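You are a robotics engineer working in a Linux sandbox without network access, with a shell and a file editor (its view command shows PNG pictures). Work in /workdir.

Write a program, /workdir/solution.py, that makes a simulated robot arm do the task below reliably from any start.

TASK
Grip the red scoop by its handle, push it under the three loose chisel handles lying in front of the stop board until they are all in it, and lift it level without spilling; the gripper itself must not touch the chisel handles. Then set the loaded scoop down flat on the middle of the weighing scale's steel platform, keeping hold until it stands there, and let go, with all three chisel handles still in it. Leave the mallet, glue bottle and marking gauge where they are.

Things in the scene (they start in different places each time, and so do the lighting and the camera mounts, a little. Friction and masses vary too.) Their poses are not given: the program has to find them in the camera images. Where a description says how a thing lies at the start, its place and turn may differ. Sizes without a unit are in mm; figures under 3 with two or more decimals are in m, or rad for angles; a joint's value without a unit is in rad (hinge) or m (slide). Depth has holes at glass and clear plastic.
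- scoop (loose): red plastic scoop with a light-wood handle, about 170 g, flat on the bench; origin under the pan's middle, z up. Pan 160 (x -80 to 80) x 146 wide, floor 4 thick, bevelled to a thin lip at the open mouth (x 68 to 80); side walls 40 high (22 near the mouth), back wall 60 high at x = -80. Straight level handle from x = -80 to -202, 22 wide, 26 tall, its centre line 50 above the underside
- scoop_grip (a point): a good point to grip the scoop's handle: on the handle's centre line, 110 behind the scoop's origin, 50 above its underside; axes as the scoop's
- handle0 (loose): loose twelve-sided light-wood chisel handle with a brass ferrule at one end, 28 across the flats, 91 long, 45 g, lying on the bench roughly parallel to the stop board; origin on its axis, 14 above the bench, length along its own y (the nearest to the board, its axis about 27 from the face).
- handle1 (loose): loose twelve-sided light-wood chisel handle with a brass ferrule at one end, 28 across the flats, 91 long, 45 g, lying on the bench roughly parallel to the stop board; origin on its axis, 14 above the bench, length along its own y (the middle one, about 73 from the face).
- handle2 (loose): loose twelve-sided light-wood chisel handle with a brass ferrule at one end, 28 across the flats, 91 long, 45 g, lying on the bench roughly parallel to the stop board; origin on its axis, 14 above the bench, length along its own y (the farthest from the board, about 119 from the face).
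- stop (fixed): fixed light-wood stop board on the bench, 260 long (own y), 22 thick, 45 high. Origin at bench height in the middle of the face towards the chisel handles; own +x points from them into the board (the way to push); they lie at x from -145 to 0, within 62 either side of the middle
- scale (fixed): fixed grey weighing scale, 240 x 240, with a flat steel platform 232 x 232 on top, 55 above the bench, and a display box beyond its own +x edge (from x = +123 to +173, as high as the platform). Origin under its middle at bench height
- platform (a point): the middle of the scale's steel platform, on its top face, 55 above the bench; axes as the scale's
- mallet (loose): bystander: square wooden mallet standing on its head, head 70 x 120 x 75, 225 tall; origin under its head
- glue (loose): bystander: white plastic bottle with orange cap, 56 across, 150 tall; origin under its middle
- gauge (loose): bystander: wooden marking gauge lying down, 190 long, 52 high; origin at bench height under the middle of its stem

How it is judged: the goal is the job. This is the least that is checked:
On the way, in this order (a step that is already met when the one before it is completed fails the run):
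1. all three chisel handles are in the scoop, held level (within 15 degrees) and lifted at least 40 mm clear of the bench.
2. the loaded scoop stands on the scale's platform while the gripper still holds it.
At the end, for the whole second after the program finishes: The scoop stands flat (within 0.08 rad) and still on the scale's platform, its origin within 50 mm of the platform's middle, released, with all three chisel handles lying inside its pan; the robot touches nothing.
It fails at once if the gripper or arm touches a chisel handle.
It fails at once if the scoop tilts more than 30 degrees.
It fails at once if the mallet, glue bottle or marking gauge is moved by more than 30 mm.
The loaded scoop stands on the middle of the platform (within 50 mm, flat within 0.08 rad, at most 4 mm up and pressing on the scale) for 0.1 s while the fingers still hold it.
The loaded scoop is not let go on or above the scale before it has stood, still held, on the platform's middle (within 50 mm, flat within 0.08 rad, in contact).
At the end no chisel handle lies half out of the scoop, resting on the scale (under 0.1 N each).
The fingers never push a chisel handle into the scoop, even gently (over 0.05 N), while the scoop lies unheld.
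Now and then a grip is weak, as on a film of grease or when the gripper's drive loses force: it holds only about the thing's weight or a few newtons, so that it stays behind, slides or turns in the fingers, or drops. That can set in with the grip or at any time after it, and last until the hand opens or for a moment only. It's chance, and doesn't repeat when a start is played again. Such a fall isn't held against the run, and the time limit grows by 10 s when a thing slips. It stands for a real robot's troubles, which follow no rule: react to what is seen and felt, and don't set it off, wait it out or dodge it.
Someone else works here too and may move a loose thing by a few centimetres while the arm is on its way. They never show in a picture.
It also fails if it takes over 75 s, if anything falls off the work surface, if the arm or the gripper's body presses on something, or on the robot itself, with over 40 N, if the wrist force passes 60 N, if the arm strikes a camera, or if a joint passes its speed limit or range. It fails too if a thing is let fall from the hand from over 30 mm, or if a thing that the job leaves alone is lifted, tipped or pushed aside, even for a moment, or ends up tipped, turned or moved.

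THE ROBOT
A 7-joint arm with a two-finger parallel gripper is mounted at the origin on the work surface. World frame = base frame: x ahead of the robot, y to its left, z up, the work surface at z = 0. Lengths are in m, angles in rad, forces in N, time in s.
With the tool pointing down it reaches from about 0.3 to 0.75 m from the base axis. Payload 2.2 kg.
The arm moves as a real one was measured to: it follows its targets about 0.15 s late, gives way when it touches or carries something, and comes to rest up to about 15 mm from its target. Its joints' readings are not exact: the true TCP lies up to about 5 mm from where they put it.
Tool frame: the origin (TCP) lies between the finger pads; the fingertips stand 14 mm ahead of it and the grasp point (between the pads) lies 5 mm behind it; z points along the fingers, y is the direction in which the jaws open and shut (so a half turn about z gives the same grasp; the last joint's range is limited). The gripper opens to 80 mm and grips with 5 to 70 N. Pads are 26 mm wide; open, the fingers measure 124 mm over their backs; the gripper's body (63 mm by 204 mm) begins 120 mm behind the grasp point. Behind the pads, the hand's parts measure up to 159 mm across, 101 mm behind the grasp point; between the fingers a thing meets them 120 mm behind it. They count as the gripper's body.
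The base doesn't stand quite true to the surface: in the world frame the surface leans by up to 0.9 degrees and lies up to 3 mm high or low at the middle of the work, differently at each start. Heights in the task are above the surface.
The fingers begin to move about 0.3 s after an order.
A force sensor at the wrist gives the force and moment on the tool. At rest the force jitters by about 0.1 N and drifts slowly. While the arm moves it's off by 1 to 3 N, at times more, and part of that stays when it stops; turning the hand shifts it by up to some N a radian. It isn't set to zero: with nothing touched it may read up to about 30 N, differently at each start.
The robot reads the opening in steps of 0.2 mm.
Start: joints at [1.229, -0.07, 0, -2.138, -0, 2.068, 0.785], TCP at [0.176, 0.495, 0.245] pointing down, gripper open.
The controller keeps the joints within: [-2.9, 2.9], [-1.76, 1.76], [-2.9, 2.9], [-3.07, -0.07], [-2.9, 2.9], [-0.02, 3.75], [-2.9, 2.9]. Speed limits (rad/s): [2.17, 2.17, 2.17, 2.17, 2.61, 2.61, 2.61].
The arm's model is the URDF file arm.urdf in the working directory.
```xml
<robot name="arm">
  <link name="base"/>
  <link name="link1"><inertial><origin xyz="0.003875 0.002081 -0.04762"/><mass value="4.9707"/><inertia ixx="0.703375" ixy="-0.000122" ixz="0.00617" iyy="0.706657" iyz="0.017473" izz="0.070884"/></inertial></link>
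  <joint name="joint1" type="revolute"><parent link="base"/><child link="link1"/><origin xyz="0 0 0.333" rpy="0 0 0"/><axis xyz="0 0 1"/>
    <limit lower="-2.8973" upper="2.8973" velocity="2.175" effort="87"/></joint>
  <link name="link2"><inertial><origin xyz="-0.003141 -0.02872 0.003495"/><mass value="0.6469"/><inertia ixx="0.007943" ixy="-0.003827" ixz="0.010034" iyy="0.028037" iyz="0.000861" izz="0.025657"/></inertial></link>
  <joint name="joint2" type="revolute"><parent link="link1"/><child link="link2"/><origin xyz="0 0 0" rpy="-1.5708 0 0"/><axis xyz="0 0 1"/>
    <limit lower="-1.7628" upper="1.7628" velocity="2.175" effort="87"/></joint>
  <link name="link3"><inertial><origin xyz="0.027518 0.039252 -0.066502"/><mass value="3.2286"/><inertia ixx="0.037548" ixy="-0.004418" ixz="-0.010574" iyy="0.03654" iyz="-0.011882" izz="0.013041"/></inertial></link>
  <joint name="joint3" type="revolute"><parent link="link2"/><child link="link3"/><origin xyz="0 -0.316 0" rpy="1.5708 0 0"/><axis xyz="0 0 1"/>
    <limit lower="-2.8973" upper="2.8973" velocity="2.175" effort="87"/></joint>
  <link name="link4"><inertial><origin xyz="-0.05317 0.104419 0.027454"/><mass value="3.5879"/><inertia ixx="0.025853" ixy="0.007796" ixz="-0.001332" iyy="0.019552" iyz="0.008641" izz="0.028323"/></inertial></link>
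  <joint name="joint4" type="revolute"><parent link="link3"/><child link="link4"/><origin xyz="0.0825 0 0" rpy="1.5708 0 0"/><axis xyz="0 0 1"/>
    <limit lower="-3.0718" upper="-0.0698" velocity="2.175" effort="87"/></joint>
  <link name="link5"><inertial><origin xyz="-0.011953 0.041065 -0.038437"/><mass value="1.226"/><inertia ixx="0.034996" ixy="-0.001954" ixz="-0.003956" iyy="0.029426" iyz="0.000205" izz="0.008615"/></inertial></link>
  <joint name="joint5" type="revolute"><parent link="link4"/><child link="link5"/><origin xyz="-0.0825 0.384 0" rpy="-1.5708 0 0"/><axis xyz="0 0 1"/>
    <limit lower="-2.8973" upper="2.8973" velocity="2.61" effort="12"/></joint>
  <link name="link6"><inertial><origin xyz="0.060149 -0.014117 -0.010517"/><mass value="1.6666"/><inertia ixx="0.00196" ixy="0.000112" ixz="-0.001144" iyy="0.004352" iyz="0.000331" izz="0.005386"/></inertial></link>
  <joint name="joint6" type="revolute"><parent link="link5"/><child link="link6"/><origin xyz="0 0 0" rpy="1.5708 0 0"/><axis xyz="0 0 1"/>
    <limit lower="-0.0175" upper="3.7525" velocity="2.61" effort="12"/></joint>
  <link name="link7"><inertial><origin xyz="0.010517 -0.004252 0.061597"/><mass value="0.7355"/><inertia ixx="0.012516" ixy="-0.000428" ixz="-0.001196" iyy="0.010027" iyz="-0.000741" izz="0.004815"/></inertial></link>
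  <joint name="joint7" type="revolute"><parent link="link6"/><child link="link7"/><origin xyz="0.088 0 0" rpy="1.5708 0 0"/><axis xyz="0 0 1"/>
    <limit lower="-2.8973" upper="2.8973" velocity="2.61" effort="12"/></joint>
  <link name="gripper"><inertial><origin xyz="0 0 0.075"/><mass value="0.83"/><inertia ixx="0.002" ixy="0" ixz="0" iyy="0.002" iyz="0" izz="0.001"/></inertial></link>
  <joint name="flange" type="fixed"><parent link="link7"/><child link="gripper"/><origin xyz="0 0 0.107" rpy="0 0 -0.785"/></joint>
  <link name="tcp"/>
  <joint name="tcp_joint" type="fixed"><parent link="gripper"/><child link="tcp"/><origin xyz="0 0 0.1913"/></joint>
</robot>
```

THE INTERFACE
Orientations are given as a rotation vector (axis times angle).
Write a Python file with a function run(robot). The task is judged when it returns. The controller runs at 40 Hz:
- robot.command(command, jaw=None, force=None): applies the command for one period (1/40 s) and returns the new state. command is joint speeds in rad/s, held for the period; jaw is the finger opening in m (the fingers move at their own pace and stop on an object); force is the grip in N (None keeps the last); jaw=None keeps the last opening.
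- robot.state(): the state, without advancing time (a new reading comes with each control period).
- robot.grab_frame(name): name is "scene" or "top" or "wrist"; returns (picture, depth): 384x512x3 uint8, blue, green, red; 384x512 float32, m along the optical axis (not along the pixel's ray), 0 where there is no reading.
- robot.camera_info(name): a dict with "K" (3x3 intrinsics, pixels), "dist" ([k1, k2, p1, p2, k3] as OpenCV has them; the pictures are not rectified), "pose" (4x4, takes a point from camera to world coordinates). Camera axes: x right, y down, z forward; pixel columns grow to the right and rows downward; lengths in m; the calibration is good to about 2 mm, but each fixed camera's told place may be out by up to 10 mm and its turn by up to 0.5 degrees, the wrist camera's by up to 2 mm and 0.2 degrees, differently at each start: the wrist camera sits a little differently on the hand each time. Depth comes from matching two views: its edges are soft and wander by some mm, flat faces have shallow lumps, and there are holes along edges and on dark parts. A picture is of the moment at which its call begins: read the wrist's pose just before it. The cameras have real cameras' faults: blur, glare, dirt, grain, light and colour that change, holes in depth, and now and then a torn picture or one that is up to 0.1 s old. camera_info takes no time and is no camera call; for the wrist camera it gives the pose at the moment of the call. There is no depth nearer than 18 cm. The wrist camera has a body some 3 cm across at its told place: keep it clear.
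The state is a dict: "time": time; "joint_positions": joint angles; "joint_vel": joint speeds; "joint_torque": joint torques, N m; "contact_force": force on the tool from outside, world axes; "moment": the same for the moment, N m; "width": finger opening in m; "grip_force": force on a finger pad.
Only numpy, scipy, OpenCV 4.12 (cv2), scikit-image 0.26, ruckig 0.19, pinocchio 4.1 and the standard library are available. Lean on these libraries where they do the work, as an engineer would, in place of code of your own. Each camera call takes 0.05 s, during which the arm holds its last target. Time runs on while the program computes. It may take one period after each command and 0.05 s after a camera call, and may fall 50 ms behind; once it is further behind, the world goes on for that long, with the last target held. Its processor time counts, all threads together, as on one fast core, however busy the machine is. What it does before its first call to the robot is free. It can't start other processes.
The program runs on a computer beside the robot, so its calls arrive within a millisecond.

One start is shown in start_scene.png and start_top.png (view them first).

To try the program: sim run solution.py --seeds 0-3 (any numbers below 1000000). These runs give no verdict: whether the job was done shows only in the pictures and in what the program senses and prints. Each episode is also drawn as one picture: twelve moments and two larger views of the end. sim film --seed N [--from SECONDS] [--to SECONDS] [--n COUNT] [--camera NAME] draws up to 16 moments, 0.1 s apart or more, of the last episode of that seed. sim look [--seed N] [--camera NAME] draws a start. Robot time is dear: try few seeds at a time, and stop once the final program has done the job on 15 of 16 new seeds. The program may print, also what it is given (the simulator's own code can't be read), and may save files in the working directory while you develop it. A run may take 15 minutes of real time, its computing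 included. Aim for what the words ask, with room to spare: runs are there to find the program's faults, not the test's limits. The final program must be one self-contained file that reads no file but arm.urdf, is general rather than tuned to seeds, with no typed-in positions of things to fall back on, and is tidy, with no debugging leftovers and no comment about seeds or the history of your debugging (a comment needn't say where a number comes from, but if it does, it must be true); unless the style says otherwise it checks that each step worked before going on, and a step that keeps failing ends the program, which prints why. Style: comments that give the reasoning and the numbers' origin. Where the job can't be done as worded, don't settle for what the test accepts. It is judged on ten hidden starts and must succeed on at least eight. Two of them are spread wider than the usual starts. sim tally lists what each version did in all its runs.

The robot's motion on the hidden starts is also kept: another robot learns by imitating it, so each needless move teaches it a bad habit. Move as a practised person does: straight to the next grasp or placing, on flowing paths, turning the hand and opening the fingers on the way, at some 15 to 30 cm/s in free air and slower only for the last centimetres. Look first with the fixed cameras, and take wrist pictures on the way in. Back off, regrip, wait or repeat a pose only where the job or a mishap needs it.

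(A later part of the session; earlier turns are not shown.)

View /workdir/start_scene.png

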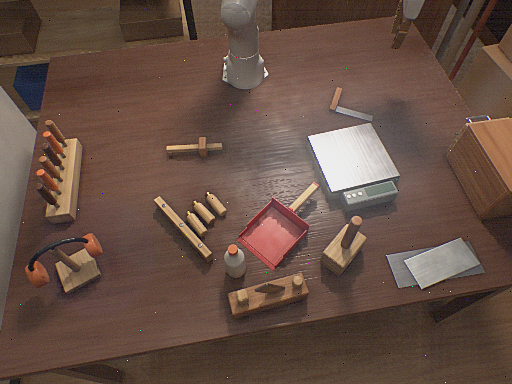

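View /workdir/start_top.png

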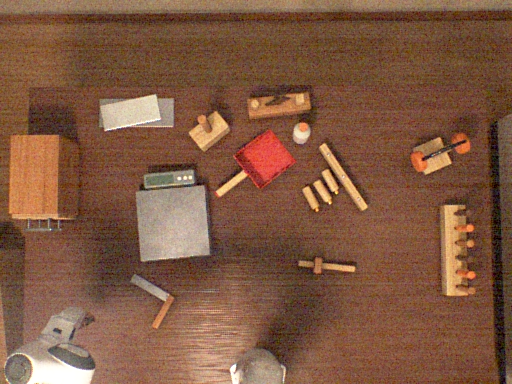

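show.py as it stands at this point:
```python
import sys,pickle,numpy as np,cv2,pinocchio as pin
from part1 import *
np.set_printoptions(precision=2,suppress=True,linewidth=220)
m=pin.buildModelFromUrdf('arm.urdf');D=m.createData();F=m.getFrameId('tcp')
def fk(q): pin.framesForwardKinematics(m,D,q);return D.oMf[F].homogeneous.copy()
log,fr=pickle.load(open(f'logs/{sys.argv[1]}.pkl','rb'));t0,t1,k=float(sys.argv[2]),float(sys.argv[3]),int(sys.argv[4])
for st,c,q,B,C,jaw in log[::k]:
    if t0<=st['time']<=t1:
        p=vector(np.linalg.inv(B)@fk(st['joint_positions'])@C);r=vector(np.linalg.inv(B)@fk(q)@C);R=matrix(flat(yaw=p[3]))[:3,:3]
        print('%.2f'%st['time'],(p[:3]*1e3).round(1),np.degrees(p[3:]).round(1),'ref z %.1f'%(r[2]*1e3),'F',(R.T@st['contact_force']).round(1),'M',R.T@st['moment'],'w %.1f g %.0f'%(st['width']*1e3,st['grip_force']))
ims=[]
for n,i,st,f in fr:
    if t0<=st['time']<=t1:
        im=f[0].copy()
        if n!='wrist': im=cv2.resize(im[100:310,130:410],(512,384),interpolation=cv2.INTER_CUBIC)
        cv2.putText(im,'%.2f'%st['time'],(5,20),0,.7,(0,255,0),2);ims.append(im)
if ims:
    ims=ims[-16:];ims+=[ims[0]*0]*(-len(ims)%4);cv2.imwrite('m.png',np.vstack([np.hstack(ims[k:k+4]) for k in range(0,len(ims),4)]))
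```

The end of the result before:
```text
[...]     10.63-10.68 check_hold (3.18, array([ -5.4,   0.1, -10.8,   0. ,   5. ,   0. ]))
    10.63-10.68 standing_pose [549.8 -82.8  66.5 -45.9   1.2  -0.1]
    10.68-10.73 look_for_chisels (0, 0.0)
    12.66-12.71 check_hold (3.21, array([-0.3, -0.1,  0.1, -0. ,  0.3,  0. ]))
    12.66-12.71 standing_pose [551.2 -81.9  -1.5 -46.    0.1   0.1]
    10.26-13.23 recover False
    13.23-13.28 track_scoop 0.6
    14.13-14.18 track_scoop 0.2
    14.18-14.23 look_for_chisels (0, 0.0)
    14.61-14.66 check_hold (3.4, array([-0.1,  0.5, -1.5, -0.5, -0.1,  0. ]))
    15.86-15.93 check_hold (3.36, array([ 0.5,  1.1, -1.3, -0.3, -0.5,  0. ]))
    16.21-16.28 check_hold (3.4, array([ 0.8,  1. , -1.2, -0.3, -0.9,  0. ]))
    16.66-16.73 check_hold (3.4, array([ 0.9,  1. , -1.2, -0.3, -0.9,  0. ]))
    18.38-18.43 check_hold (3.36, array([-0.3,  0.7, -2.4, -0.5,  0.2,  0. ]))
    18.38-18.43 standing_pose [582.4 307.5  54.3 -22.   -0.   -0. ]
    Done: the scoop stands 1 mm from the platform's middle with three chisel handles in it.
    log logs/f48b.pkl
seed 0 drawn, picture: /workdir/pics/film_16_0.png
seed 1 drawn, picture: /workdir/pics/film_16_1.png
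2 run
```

```bash
cd /workdir; python3 show.py f48b 5.2 10.7 3; python3 show.py a130 4.6 13 4
```

View /workdir/m.png

View /workdir/pics/film_16_0.png

```text
5.23 [ 594.3 -107.7   18.8] [-52.9   2.6   0.1] ref z 15.1 F [ 1.1 -3.5 -3.8] M [ 0.01  0.09 -0.08] w 19.7 g 65
5.36 [ 591.3 -113.6   15.9] [-54.    3.1   0.1] ref z 8.0 F [ 1.9 -4.3 -3.3] M [ 0.09  0.06 -0.06] w 19.7 g 65
5.43 [ 589.8 -115.3   12.7] [-54.3   3.2   0. ] ref z 3.3 F [ 1.7 -4.2 -3.8] M [ 0.04  0.05 -0.05] w 19.7 g 65
5.51 [ 589.6 -116.     9. ] [-54.6   3.2   0. ] ref z -0.4 F [ 1.2 -3.8 -3.7] M [ 0.1   0.1  -0.05] w 19.7 g 65
5.58 [ 590.2 -116.8    5.3] [-54.7   3.1   0.1] ref z -2.8 F [ 1.3 -3.6 -4. ] M [ 0.13  0.08 -0.06] w 19.7 g 65
5.66 [ 590.9 -117.5    1.7] [-54.7   3.    0.1] ref z -3.9 F [ 1.3 -3.6 -4.2] M [ 0.15  0.09 -0.06] w 19.7 g 65
5.73 [ 591.2 -118.3   -1.1] [-54.8   2.9   0. ] ref z -4.0 F [ 0.4 -3.8 -3. ] M [ 0.18 -0.   -0.05] w 19.7 g 65
5.81 [ 591.5 -118.7   -1.9] [-54.8   2.9   0. ] ref z -4.0 F [ 1.  -4.1 -2. ] M [ 0.17 -0.26 -0.04] w 19.7 g 65
5.88 [ 591.7 -118.7   -1.9] [-54.8   2.9   0. ] ref z -4.0 F [ 0.9 -4.1 -1.4] M [ 0.12 -0.15 -0.09] w 19.7 g 65
5.96 [ 592.2 -118.8   -1.7] [-54.7   2.8   0.1] ref z -4.0 F [ 0.2 -4.3 -1.7] M [ 0.06 -0.04 -0.11] w 19.7 g 65
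6.03 [ 594.1 -120.2   -1.6] [-54.5   2.8   0.1] ref z -4.0 F [ 0.4 -4.1 -1.2] M [ 0.05 -0.01 -0.07] w 19.7 g 65
6.11 [ 596.9 -123.    -2.1] [-54.4   2.8   0.2] ref z -4.0 F [-0.5 -3.6 -1.4] M [ 0.02 -0.07 -0.08] w 19.7 g 65
6.18 [ 600.4 -127.2   -2.8] [-54.4   2.9   0.2] ref z -4.0 F [ 0.  -3.7 -1. ] M [ 0.04 -0.1  -0.05] w 19.7 g 65
6.26 [ 604.7 -132.9   -3.2] [-54.5   3.    0.2] ref z -4.0 F [-0.2 -3.3 -0.8] M [ 0.08 -0.11 -0.06] w 19.7 g 65
6.33 [ 609.5 -139.6   -3.2] [-54.5   3.    0.2] ref z -4.0 F [-0.1 -3.8 -1.6] M [ 0.11 -0.05 -0.05] w 19.7 g 65
6.41 [ 614.6 -147.2   -3. ] [-54.5   3.    0.2] ref z -4.0 F [ 0.1 -3.1 -0.8] M [ 0.15 -0.11 -0.04] w 19.7 g 65
6.48 [ 619.7 -155.5   -2.9] [-54.4   3.    0.2] ref z -4.0 F [ 0.6 -3.7 -1.8] M [ 0.15 -0.03 -0.04] w 19.7 g 65
6.56 [ 624.8 -163.5   -3.1] [-54.5   3.    0.1] ref z -4.0 F [-0.1 -3.5 -1. ] M [ 0.17 -0.11 -0.04] w 19.7 g 65
6.63 [ 630.1 -171.2   -3.1] [-54.5   3.    0.1] ref z -4.0 F [ 0.7 -3.7 -0.8] M [ 0.15 -0.12 -0.05] w 19.7 g 65
6.71 [ 635.3 -178.4   -3.1] [-54.5   3.    0.1] ref z -4.0 F [ 0.5 -5.1 -0. ] M [ 0.17 -0.06 -0.06] w 19.7 g 65
6.78 [ 640.4 -185.2   -3.3] [-54.5   3.    0.1] ref z -4.0 F [-0.6 -4.  -1.3] M [ 0.19 -0.02 -0.05] w 19.7 g 65
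6.86 [ 645.5 -192.2   -3.4] [-54.5   3.    0.1] ref z -4.0 F [-0.2 -3.  -1.3] M [ 0.2  -0.08 -0.05] w 19.7 g 65
6.93 [ 650.9 -199.8   -3.4] [-54.5   3.    0.1] ref z -4.0 F [-0.5 -4.  -0.7] M [ 0.24 -0.02 -0.05] w 19.7 g 65
7.01 [ 655.8 -207.    -3.6] [-54.5   3.    0.1] ref z -4.0 F [ 0.1 -4.1 -1.1] M [ 0.23 -0.05 -0.05] w 19.7 g 65
7.08 [ 660.4 -213.6   -3.6] [-54.5   3.    0.1] ref z -4.0 F [ 0.3 -3.8 -0.7] M [ 0.22 -0.13 -0.04] w 19.7 g 65
7.16 [ 664.4 -219.4   -3.5] [-54.5   3.    0.1] ref z -4.0 F [-0.3 -3.5 -1.2] M [ 0.24 -0.14 -0.04] w 19.7 g 65
7.23 [ 667.5 -224.2   -3.5] [-54.4   3.    0. ] ref z -4.0 F [ 0.6 -4.  -1.3] M [ 0.27 -0.04 -0.02] w 19.7 g 65
7.31 [ 669.5 -227.5   -3.8] [-54.4   3.   -0. ] ref z -4.0 F [-0.1 -4.3 -0.8] M [ 0.29  0.02 -0.04] w 19.7 g 65
7.38 [ 671.5 -230.2   -3.9] [-54.4   3.   -0.1] ref z -4.0 F [-0.1 -4.3 -0.8] M [ 0.3   0.01 -0.03] w 19.7 g 65
7.46 [ 673.2 -232.2   -4. ] [-54.5   3.   -0.1] ref z -4.0 F [-0.2 -3.9 -0.7] M [ 0.29  0.05 -0.03] w 19.7 g 65
7.53 [ 674.7 -233.9   -4.2] [-54.5   3.   -0. ] ref z -4.0 F [-0.2 -4.  -1.3] M [ 0.25 -0.03 -0.05] w 19.7 g 65
7.61 [ 676.3 -235.8   -4.1] [-54.5   3.   -0. ] ref z -4.0 F [-0.1 -3.7 -1.5] M [ 0.26 -0.04 -0.05] w 19.7 g 65
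7.68 [ 677.8 -238.    -4. ] [-54.5   3.   -0. ] ref z -4.0 F [ 0.5 -3.9 -1. ] M [ 0.25 -0.01 -0.02] w 19.7 g 65
7.76 [ 677.6 -238.    -5.2] [-54.5   3.3  -0.1] ref z -4.0 F [-2.4 -4.1  0.2] M [ 0.2   0.76 -0.07] w 19.7 g 65
7.83 [ 677.5 -238.    -5.8] [-54.5   3.6  -0.1] ref z -4.0 F [-4.7 -4.2  0.7] M [ 0.22  1.29 -0.07] w 19.7 g 65
7.91 [ 677.5 -238.1   -5.9] [-54.5   3.8  -0.2] ref z -4.0 F [-6.5 -4.4  1.2] M [ 0.21  1.9  -0.09] w 19.7 g 65
7.98 [ 677.6 -238.2   -5.7] [-54.5   3.9  -0.2] ref z -3.6 F [-8.3 -4.3  2. ] M [ 0.24  2.56 -0.08] w 19.7 g 65
8.06 [ 677.6 -238.1   -5.7] [-54.5   3.9  -0.2] ref z -2.0 F [-7.  -4.6  1.3] M [ 0.12  2.06 -0.13] w 19.7 g 65
8.13 [ 677.8 -238.1   -5.2] [-54.5   3.7  -0. ] ref z 1.2 F [-6.6 -3.7  0.6] M [ 0.14  2.2  -0.1 ] w 19.7 g 65
8.21 [ 678.1 -238.6   -3.6] [-54.5   3.    0.1] ref z 6.5 F [-6.2 -2.2 -2.1] M [ 0.45  2.31 -0.04] w 19.7 g 65
8.28 [ 678.5 -239.1   -1.7] [-54.5   1.8   0.1] ref z 13.6 F [-5.7 -2.8 -2.5] M [ 0.56  2.3  -0.05] w 19.7 g 65
8.36 [ 679.  -239.9    1.6] [-54.5   0.1  -0. ] ref z 22.4 F [-3.4 -3.6 -4.4] M [ 0.45  1.9  -0.05] w 19.7 g 65
8.43 [ 679.7 -241.     7.9] [-54.5  -2.2  -0.2] ref z 32.0 F [-2.8 -4.1 -3.3] M [ 0.13  1.91 -0.07] w 19.7 g 65
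8.51 [ 680.1 -242.2   17.2] [-54.5  -5.   -0.4] ref z 41.6 F [-1.8 -3.3 -6.3] M [ 0.29  2.05 -0.01] w 19.7 g 65
8.58 [ 678.9 -242.3   26.1] [-54.5  -7.7  -0.5] ref z 50.4 F [-2.6 -3.6 -6.8] M [ 0.13  2.12 -0.04] w 19.7 g 65
8.66 [ 678.7 -241.7   36.2] [-54.5 -10.6  -0.5] ref z 59.5 F [-2.5 -4.3 -6.9] M [ 0.09  2.13 -0.08] w 19.7 g 65
8.78 [ 680.4 -239.    53.8] [-54.6 -15.1   0.1] ref z 65.2 F [-0.3 -3.3 -5.9] M [ 0.15  1.22 -0.05] w 19.7 g 65
8.86 [ 681.6 -238.    61.8] [-54.6 -17.1   0.5] ref z 67.3 F [ 0.4 -3.9 -4.8] M [ 0.2   1.29 -0.05] w 19.7 g 65
8.93 [ 681.2 -238.3   66. ] [-54.6 -18.4   0.5] ref z 67.9 F [ 0.3 -3.9 -6.3] M [ 0.18  1.37 -0.04] w 19.7 g 65
9.01 [ 679.1 -239.    67.1] [-54.6 -19.1   0.3] ref z 68.0 F [ 0.6 -4.  -6.6] M [ 0.14  1.41 -0.05] w 19.7 g 65
9.08 [ 677.7 -239.2   66.7] [-54.6 -19.2   0.1] ref z 68.3 F [ 0.7 -4.  -6.8] M [ 0.04  1.56 -0.09] w 19.7 g 65
9.16 [ 677.7 -239.3   67.2] [-54.6 -19.2   0.1] ref z 68.9 F [ 1.  -3.3 -6.5] M [ 0.24  1.56 -0.03] w 19.7 g 65
9.23 [ 677.1 -239.6   68.5] [-54.7 -19.    0.1] ref z 69.9 F [ 0.6 -3.6 -5.8] M [ 0.13  1.33 -0.08] w 19.7 g 65
9.31 [ 676.3 -239.9   70.2] [-54.7 -18.4  -0. ] ref z 71.4 F [ 0.1 -3.6 -6.7] M [ 0.15  1.58 -0.12] w 19.7 g 65
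9.38 [ 675.4 -239.6   71.5] [-54.7 -17.4  -0.1] ref z 73.2 F [ 0.  -4.7 -6.2] M [ 0.08  1.24 -0.12] w 19.7 g 65
9.46 [ 675.4 -239.5   73.2] [-54.7 -16.1  -0.1] ref z 75.3 F [ 0.  -3.5 -6.9] M [ 0.18  1.3  -0.07] w 19.7 g 65
9.53 [ 675.4 -239.5   74.8] [-54.6 -14.5  -0.1] ref z 77.5 F [ 0.4 -3.8 -6.2] M [ 0.19  1.1  -0.06] w 19.7 g 65
9.61 [ 674.6 -239.    76.2] [-54.5 -12.6  -0.1] ref z 79.6 F [ 0.9 -3.8 -5.7] M [ 0.19  0.94 -0.06] w 19.7 g 65
9.68 [ 672.5 -237.2   77.1] [-54.2 -10.5  -0.1] ref z 81.3 F [ 2.3 -3.5 -5.5] M [ 0.16  0.79 -0.06] w 19.7 g 65
9.76 [ 669.1 -233.5   78.2] [-53.8  -8.5  -0.1] ref z 82.6 F [ 2.3 -3.4 -4.9] M [ 0.18  0.66 -0.06] w 19.7 g 65
9.83 [ 664.2 -228.    79.5] [-53.2  -6.7  -0. ] ref z 83.5 F [ 2.1 -3.9 -5.3] M [ 0.13  0.66 -0.07] w 19.7 g 65
9.91 [ 658.8 -221.5   81.5] [-52.6  -5.4  -0. ] ref z 84.0 F [ 1.5 -3.8 -5.4] M [ 0.18  0.62 -0.06] w 19.7 g 65
9.98 [ 653.2 -215.2   84.2] [-51.8  -4.6  -0.1] ref z 84.1 F [ 1.4 -3.6 -5.3] M [ 0.06  0.52 -0.06] w 19.7 g 65
10.06 [ 647.6 -208.5   86.3] [-51.4  -4.3   0.2] ref z 84.2 F [ 2.  -2.8 -4.4] M [ 0.26  0.4  -0.02] w 19.7 g 65
10.13 [ 640.6 -200.1   86. ] [-50.6  -4.    0.2] ref z 84.2 F [ 2.1 -3.6 -4.8] M [ 0.13  0.46 -0.06] w 19.7 g 65
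10.21 [ 633.3 -190.6   84.5] [-49.6  -3.7   0. ] ref z 84.2 F [ 1.8 -4.5 -4.8] M [ 0.07  0.53 -0.06] w 19.7 g 65
10.33 [ 622.8 -172.5   82.9] [-48.   -3.7  -0.2] ref z 84.2 F [ 0.8 -4.  -6. ] M [ 0.1   0.7  -0.07] w 19.7 g 65
10.41 [ 618.1 -161.8   83. ] [-47.2  -3.9  -0.1] ref z 84.2 F [ 0.5 -4.1 -5.8] M [ 0.16  0.67 -0.07] w 19.7 g 65
10.48 [ 613.9 -152.9   83.3] [-46.6  -4.   -0.1] ref z 84.2 F [ 0.5 -3.4 -5.4] M [ 0.22  0.68 -0.04] w 19.7 g 65
10.56 [ 610.3 -147.    83.3] [-46.2  -3.9  -0.1] ref z 84.2 F [ 0.2 -4.3 -6.1] M [ 0.16  0.66 -0.08] w 19.7 g 65
10.63 [ 608.5 -143.6   83. ] [-45.9  -3.8  -0.1] ref z 84.2 F [ 0.2 -4.1 -5.8] M [ 0.14  0.68 -0.07] w 19.7 g 65
4.62 [543.5  -7.2  49.8] [-37.2   0.2  -0.1] ref z 49.9 F [ 2.8  3.3 -8.5] M [0.12 0.04 0.16] w 21.5 g 8
4.72 [ 694.9 -120.8   -0. ] [-37.2   0.    0. ] ref z 0.5 F [ 3.   3.2 -7.5] M [ 0.09  0.   -0.04] w 19.7 g 65
4.82 [ 694.9 -120.8    0.1] [-37.2  -0.    0. ] ref z 3.4 F [ 3.1  3.3 -9.6] M [ 0.17 -0.03 -0.02] w 19.7 g 65
4.92 [ 695.5 -120.6    1.2] [-37.2  -0.1   0.1] ref z 9.4 F [  3.4   3.5 -10.3] M [ 0.13  0.06 -0.02] w 19.7 g 65
5.02 [ 696.  -119.5    4.5] [-37.1  -0.1   0.3] ref z 15.9 F [  3.5   3.2 -10.4] M [ 0.13  0.06 -0.03] w 19.7 g 65
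5.12 [ 695.4 -117.4    9. ] [-37.1   0.1   0.4] ref z 19.4 F [  3.1   2.9 -10.3] M [ 0.12  0.02 -0.02] w 19.7 g 65
5.22 [ 692.1 -116.4   13.5] [-37.8   0.3   0.4] ref z 20.0 F [ 4.2  3.2 -9.6] M [ 0.12  0.   -0.02] w 19.7 g 65
5.32 [ 685.  -117.4   17. ] [-39.8   0.6   0.5] ref z 20.0 F [  3.5   3.6 -10.8] M [ 0.13  0.02 -0.01] w 19.7 g 65
5.47 [ 664.6 -126.3   18.6] [-46.    1.6   0.4] ref z 18.1 F [ 2.4  2.8 -9.6] M [ 0.07  0.09 -0.06] w 19.7 g 65
5.57 [ 651.6 -131.9   19.3] [-50.5   1.8   0.2] ref z 18.4 F [ 2.3  2.6 -9. ] M [ 0.08  0.09 -0.02] w 19.7 g 65
5.67 [ 637.3 -138.5   18.6] [-55.8   2.2   0.1] ref z 19.1 F [ 2.   3.8 -9.5] M [ 0.12  0.13 -0.03] w 19.7 g 65
5.77 [ 624.2 -146.    18.3] [-61.3   2.7   0.1] ref z 19.8 F [  1.7   3.2 -10. ] M [ 0.09  0.16 -0.02] w 19.7 g 65
5.87 [ 613.9 -155.6   19. ] [-66.7   3.2   0.1] ref z 20.0 F [  1.7   3.  -10. ] M [ 0.11  0.15 -0.01] w 19.7 g 65
5.97 [ 605.6 -167.4   20.1] [-72.1   3.7   0.1] ref z 20.0 F [ 1.   3.8 -8.9] M [ 0.11  0.12 -0.01] w 19.7 g 65
6.07 [ 598.8 -181.2   20.9] [-77.5   4.1   0.1] ref z 20.0 F [-0.2  2.9 -9.6] M [ 0.09  0.09 -0.  ] w 19.7 g 65
6.17 [ 593.3 -196.7   21. ] [-82.9   4.7   0.1] ref z 20.0 F [ 0.7  2.  -9.4] M [ 0.07  0.08 -0.01] w 19.7 g 65
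6.27 [ 589.3 -213.9   20.8] [-88.3   5.3   0.1] ref z 20.0 F [  0.7   1.1 -10.1] M [ 0.04  0.06 -0.02] w 19.7 g 65
6.37 [ 587.1 -232.9   20.7] [-93.8   5.8   0.1] ref z 20.0 F [  0.5   1.6 -10.5] M [ 0.04  0.04 -0.02] w 19.7 g 65
6.52 [ 587.4 -264.6   21.2] [-101.9    6.7    0.1] ref z 20.0 F [  3.1   2.3 -10.3] M [ 0.32 -0.27 -0.04] w 19.7 g 65
6.62 [ 588.6 -283.5   20.8] [-106.3    7.2    0.1] ref z 19.6 F [  0.4   2.  -10.2] M [ 0.11 -0.15 -0.01] w 19.7 g 65
6.77 [ 596.3 -307.1   19.5] [-109.6    7.8    0.2] ref z 15.0 F [  1.9   3.  -10.2] M [ 0.27 -0.3  -0.03] w 19.7 g 65
6.87 [ 597.7 -315.8   16.4] [-111.4    8.     0.3] ref z 9.2 F [ 0.6  2.6 -9.1] M [ 0.24 -0.22 -0.03] w 19.7 g 65
6.97 [ 596.4 -318.6   11. ] [-112.3    8.1    0.1] ref z 2.9 F [  0.8   1.9 -10. ] M [ 0.12 -0.22 -0.01] w 19.7 g 65
7.07 [ 593.8 -317.5    5.1] [-113.     8.1   -0.2] ref z -1.7 F [  0.1   1.  -10.3] M [ 0.01 -0.11  0.  ] w 19.7 g 65
7.17 [ 593.2 -317.1    0.9] [-113.4    8.1   -0.2] ref z -3.7 F [-0.4  1.3 -9.8] M [ 0.04 -0.12  0.  ] w 19.7 g 65
7.27 [ 593.5 -317.6   -1.3] [-113.4    8.    -0.1] ref z -4.0 F [-0.4  1.2 -9.4] M [ 0.12 -0.26  0.  ] w 19.7 g 65
7.37 [ 593.4 -317.6   -1.5] [-113.4    8.    -0.1] ref z -4.0 F [-0.5  1.6 -8.6] M [ 0.16 -0.22 -0.  ] w 19.7 g 65
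7.47 [ 593.  -318.5   -1.5] [-113.5    8.    -0.1] ref z -4.0 F [-1.1  1.4 -8.8] M [ 0.12 -0.15  0.01] w 19.7 g 65
7.57 [ 591.4 -322.9   -1.8] [-113.6    8.    -0.1] ref z -4.0 F [-1.6  1.4 -8.3] M [ 0.13 -0.13  0.01] w 19.7 g 65
7.67 [ 588.5 -331.7   -2.3] [-113.5    8.    -0.1] ref z -4.0 F [-1.1  0.8 -8.2] M [ 0.12 -0.2   0.01] w 19.7 g 65
7.77 [ 584.3 -343.7   -2.8] [-113.4    7.9   -0. ] ref z -4.0 F [-1.2  1.1 -7.4] M [ 0.11 -0.19 -0.04] w 19.7 g 65
7.87 [ 579.5 -356.3   -3.4] [-113.4    7.8   -0. ] ref z -4.0 F [-0.8  1.7 -7.1] M [ 0.1  -0.28  0.  ] w 19.7 g 65
7.97 [ 574.7 -367.8   -4. ] [-113.4    7.7    0. ] ref z -4.0 F [-0.5  1.3 -7.1] M [ 0.04 -0.24 -0.01] w 19.7 g 65
8.07 [ 570.9 -378.4   -4.5] [-113.5    7.4    0.2] ref z -4.0 F [-1.1  1.  -7.2] M [-0.13 -0.2  -0.03] w 19.7 g 65
8.17 [ 565.9 -388.7   -4.6] [-113.6    6.8    0.3] ref z -4.0 F [-0.7  1.2 -6.9] M [-0.1  -0.03 -0.02] w 19.7 g 65
8.27 [ 559.2 -398.7   -4.2] [-113.7    6.     0.2] ref z -4.0 F [-1.   1.7 -8.2] M [-0.08 -0.04 -0.02] w 19.7 g 65
8.37 [ 552.5 -409.2   -4. ] [-113.7    5.     0.1] ref z -4.0 F [ 0.4  1.3 -8.8] M [-0.06 -0.04 -0.01] w 19.7 g 65
8.47 [ 548.  -419.2   -4.2] [-113.5    4.3    0. ] ref z -4.0 F [-0.2  1.  -8.7] M [-0.09 -0.01 -0.01] w 19.7 g 65
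8.57 [ 544.7 -427.8   -4.2] [-113.4    3.6    0. ] ref z -4.0 F [-0.4  1.9 -8.9] M [-0.02 -0.01 -0.01] w 19.7 g 65
8.67 [ 541.8 -433.4   -4.5] [-113.4    3.4   -0.1] ref z -4.0 F [-0.3  1.4 -8.7] M [-0.01 -0.02 -0.  ] w 19.7 g 65
8.77 [ 540.  -437.3   -4.5] [-113.4    3.4   -0.1] ref z -4.0 F [-1.7  1.8 -8.2] M [-0.04  0.25  0.01] w 19.7 g 65
8.87 [ 538.5 -440.4   -4.4] [-113.5    3.4   -0. ] ref z -4.0 F [-1.4  1.2 -8.2] M [-0.04  0.22 -0.01] w 19.7 g 65
8.97 [ 537.  -443.4   -4.4] [-113.5    3.4   -0. ] ref z -4.0 F [-0.6  1.4 -7.6] M [-0.06  0.17 -0.  ] w 19.7 g 65
9.07 [ 535.5 -446.8   -4.2] [-113.5    3.4   -0. ] ref z -4.0 F [-0.7  1.2 -8.3] M [-0.09  0.22  0.  ] w 19.7 g 65
9.17 [ 533.7 -450.4   -4.3] [-113.5    3.3   -0. ] ref z -4.0 F [-0.9  1.6 -8.5] M [-0.07  0.11 -0.01] w 19.7 g 65
9.27 [ 532.7 -452.9   -4.4] [-113.4    3.3   -0. ] ref z -4.0 F [-4.9 -0.2 -6.7] M [-0.58  1.13  0.  ] w 19.7 g 65
9.37 [ 532.8 -452.9   -4.4] [-113.4    3.3   -0. ] ref z -3.6 F [-5.4 -0.4 -6.7] M [-0.6   1.36 -0.02] w 19.7 g 65
9.47 [ 532.9 -452.9   -4.3] [-113.4    3.3   -0. ] ref z -1.2 F [-4.7 -0.3 -6.8] M [-0.58  1.29 -0.06] w 19.7 g 65
9.57 [ 532.5 -453.4   -2.7] [-113.3    2.8   -0.1] ref z 4.5 F [-4.2  0.5 -9.1] M [-0.28  1.55  0.07] w 19.7 g 65
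9.67 [ 532.1 -454.2    0.1] [-113.2    1.7   -0.2] ref z 13.6 F [-3.2  0.4 -9.5] M [-0.25  1.65  0.09] w 19.7 g 65
9.77 [ 532.  -455.2    4.8] [-113.3   -0.5   -0.2] ref z 25.5 F [ -1.6   0.4 -11. ] M [-0.16  1.3   0.04] w 19.7 g 65
9.87 [ 533.1 -456.    12.6] [-113.4   -3.9   -0.1] ref z 38.5 F [ -1.1   1.  -12.2] M [-0.02  1.35  0.1 ] w 19.7 g 65
9.97 [ 534.7 -456.1   25.3] [-113.4   -7.9   -0.1] ref z 50.4 F [ -0.9   0.1 -12.3] M [-0.06  1.34  0.03] w 19.7 g 65
10.12 [ 536.9 -456.3   48.6] [-113.5  -13.6    0.2] ref z 62.8 F [ -1.4   2.3 -11.2] M [0.09 1.62 0.12] w 19.7 g 65
10.22 [ 535.6 -456.    61. ] [-113.6  -16.5    0.2] ref z 66.7 F [ -0.5   1.  -10.4] M [0.03 1.38 0.  ] w 19.7 g 65
10.32 [ 534.  -456.5   68. ] [-113.8  -18.4    0.3] ref z 67.9 F [  0.4   1.3 -10.2] M [-0.03  1.38 -0.01] w 19.7 g 65
10.42 [ 534.2 -455.9   69.7] [-113.7  -19.1    0.3] ref z 68.1 F [  0.1   1.2 -10.2] M [-0.01  1.39  0.02] w 19.7 g 65
10.52 [ 534.6 -455.    69.4] [-113.6  -19.2    0.2] ref z 68.6 F [ -0.5   1.8 -11.2] M [0.11 1.69 0.03] w 19.7 g 65
10.62 [ 534.6 -454.9   69. ] [-113.6  -19.     0.2] ref z 69.9 F [ -0.7   1.2 -10.7] M [-0.04  1.51 -0.03] w 19.7 g 65
10.72 [ 534.2 -454.9   69.3] [-113.6  -18.3    0.1] ref z 72.0 F [ -0.1   1.5 -10.3] M [0.03 1.39 0.01] w 19.7 g 65
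10.82 [ 533.8 -455.1   71. ] [-113.6  -16.9   -0. ] ref z 74.6 F [  0.9   1.6 -11.2] M [ 0.05  1.31 -0.  ] w 19.7 g 65
10.92 [ 533.9 -453.9   73.8] [-113.4  -14.8   -0.1] ref z 77.5 F [  0.4   2.5 -11.4] M [0.06 1.17 0.03] w 19.7 g 65
11.02 [ 534.4 -450.    77. ] [-113.1  -12.2   -0.1] ref z 80.2 F [  1.    2.4 -10.4] M [0.11 0.95 0.02] w 19.7 g 65
11.12 [ 534.8 -442.2   79.9] [-112.6   -9.5   -0.1] ref z 82.3 F [  2.2   1.7 -10.8] M [0.12 0.74 0.02] w 19.7 g 65
11.22 [ 536.1 -429.6   82.4] [-111.7   -7.1    0.1] ref z 83.5 F [  1.    0.8 -11.6] M [0.05 0.61 0.  ] w 19.7 g 65
11.32 [ 536.3 -412.8   84.2] [-110.7   -5.5    0. ] ref z 84.1 F [  2.3   1.8 -10.2] M [0.11 0.46 0.  ] w 19.7 g 65
11.42 [ 536.3 -391.5   84.7] [-109.5   -4.4   -0.1] ref z 84.2 F [  2.3   2.1 -11.9] M [0.07 0.48 0.01] w 19.7 g 65
11.52 [ 537.5 -367.2   84. ] [-108.    -3.8   -0.1] ref z 84.2 F [  1.2   1.7 -11.8] M [0.05 0.51 0.  ] w 19.7 g 65
11.67 [ 538.9 -328.9   83.6] [-105.6   -3.8   -0. ] ref z 84.2 F [  2.7   2.5 -10.5] M [0.17 0.33 0.  ] w 19.7 g 65
11.77 [ 539.1 -303.1   83.4] [-104.1   -3.9    0. ] ref z 84.2 F [  1.    1.8 -11. ] M [0.06 0.59 0.02] w 19.7 g 65
11.87 [ 539.  -278.5   83.2] [-102.5   -4.    -0. ] ref z 84.2 F [  0.9   0.9 -11.3] M [ 0.04  0.61 -0.01] w 19.7 g 65
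11.97 [ 539.  -254.    83.3] [-101.   -4.   -0.] ref z 84.2 F [  0.9   2.2 -11.9] M [ 0.07  0.56 -0.  ] w 19.7 g 65
12.07 [ 539.3 -229.1   83.6] [-99.4  -4.   -0. ] ref z 84.2 F [  0.6   2.4 -11.4] M [ 0.08  0.59 -0.01] w 19.7 g 65
12.17 [ 539.7 -203.8   83.8] [-97.9  -4.   -0. ] ref z 84.2 F [  0.9   2.  -12. ] M [ 0.05  0.55 -0.  ] w 19.7 g 65
12.27 [ 539.9 -178.6   83.9] [-96.3  -4.   -0.1] ref z 84.2 F [ -0.    1.8 -11.6] M [0.09 0.6  0.01] w 19.7 g 65
12.37 [ 540.1 -153.7   83.9] [-94.8  -4.   -0.2] ref z 84.2 F [  0.    2.1 -12. ] M [0.07 0.6  0.01] w 19.7 g 65
12.47 [ 540.8 -129.    84. ] [-93.2  -4.   -0.2] ref z 84.2 F [ -0.5   1.5 -10.8] M [0.07 0.61 0.01] w 19.7 g 65
12.57 [ 542.2 -104.1   83.9] [-91.7  -4.   -0.1] ref z 84.2 F [ -0.8   2.4 -11.2] M [0.14 0.55 0.01] w 19.7 g 65
12.67 [542.9 -78.7  83.4] [-90.2  -3.9  -0.1] ref z 84.2 F [  1.2   1.5 -11.6] M [ 0.1   0.56 -0.01] w 19.7 g 65
12.77 [543.6 -53.3  83.5] [-88.6  -3.8   0.1] ref z 84.2 F [  0.6   1.8 -11.1] M [0.07 0.67 0.  ] w 19.7 g 65
12.87 [544.6 -28.5  84. ] [-87.   -3.8   0.2] ref z 84.2 F [  0.9   2.1 -11.1] M [0.1  0.56 0.  ] w 19.7 g 65
12.97 [545.1  -4.7  84.6] [-85.4  -3.9   0.2] ref z 84.2 F [  1.2   3.1 -10.1] M [0.08 0.57 0.  ] w 19.7 g 65
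```

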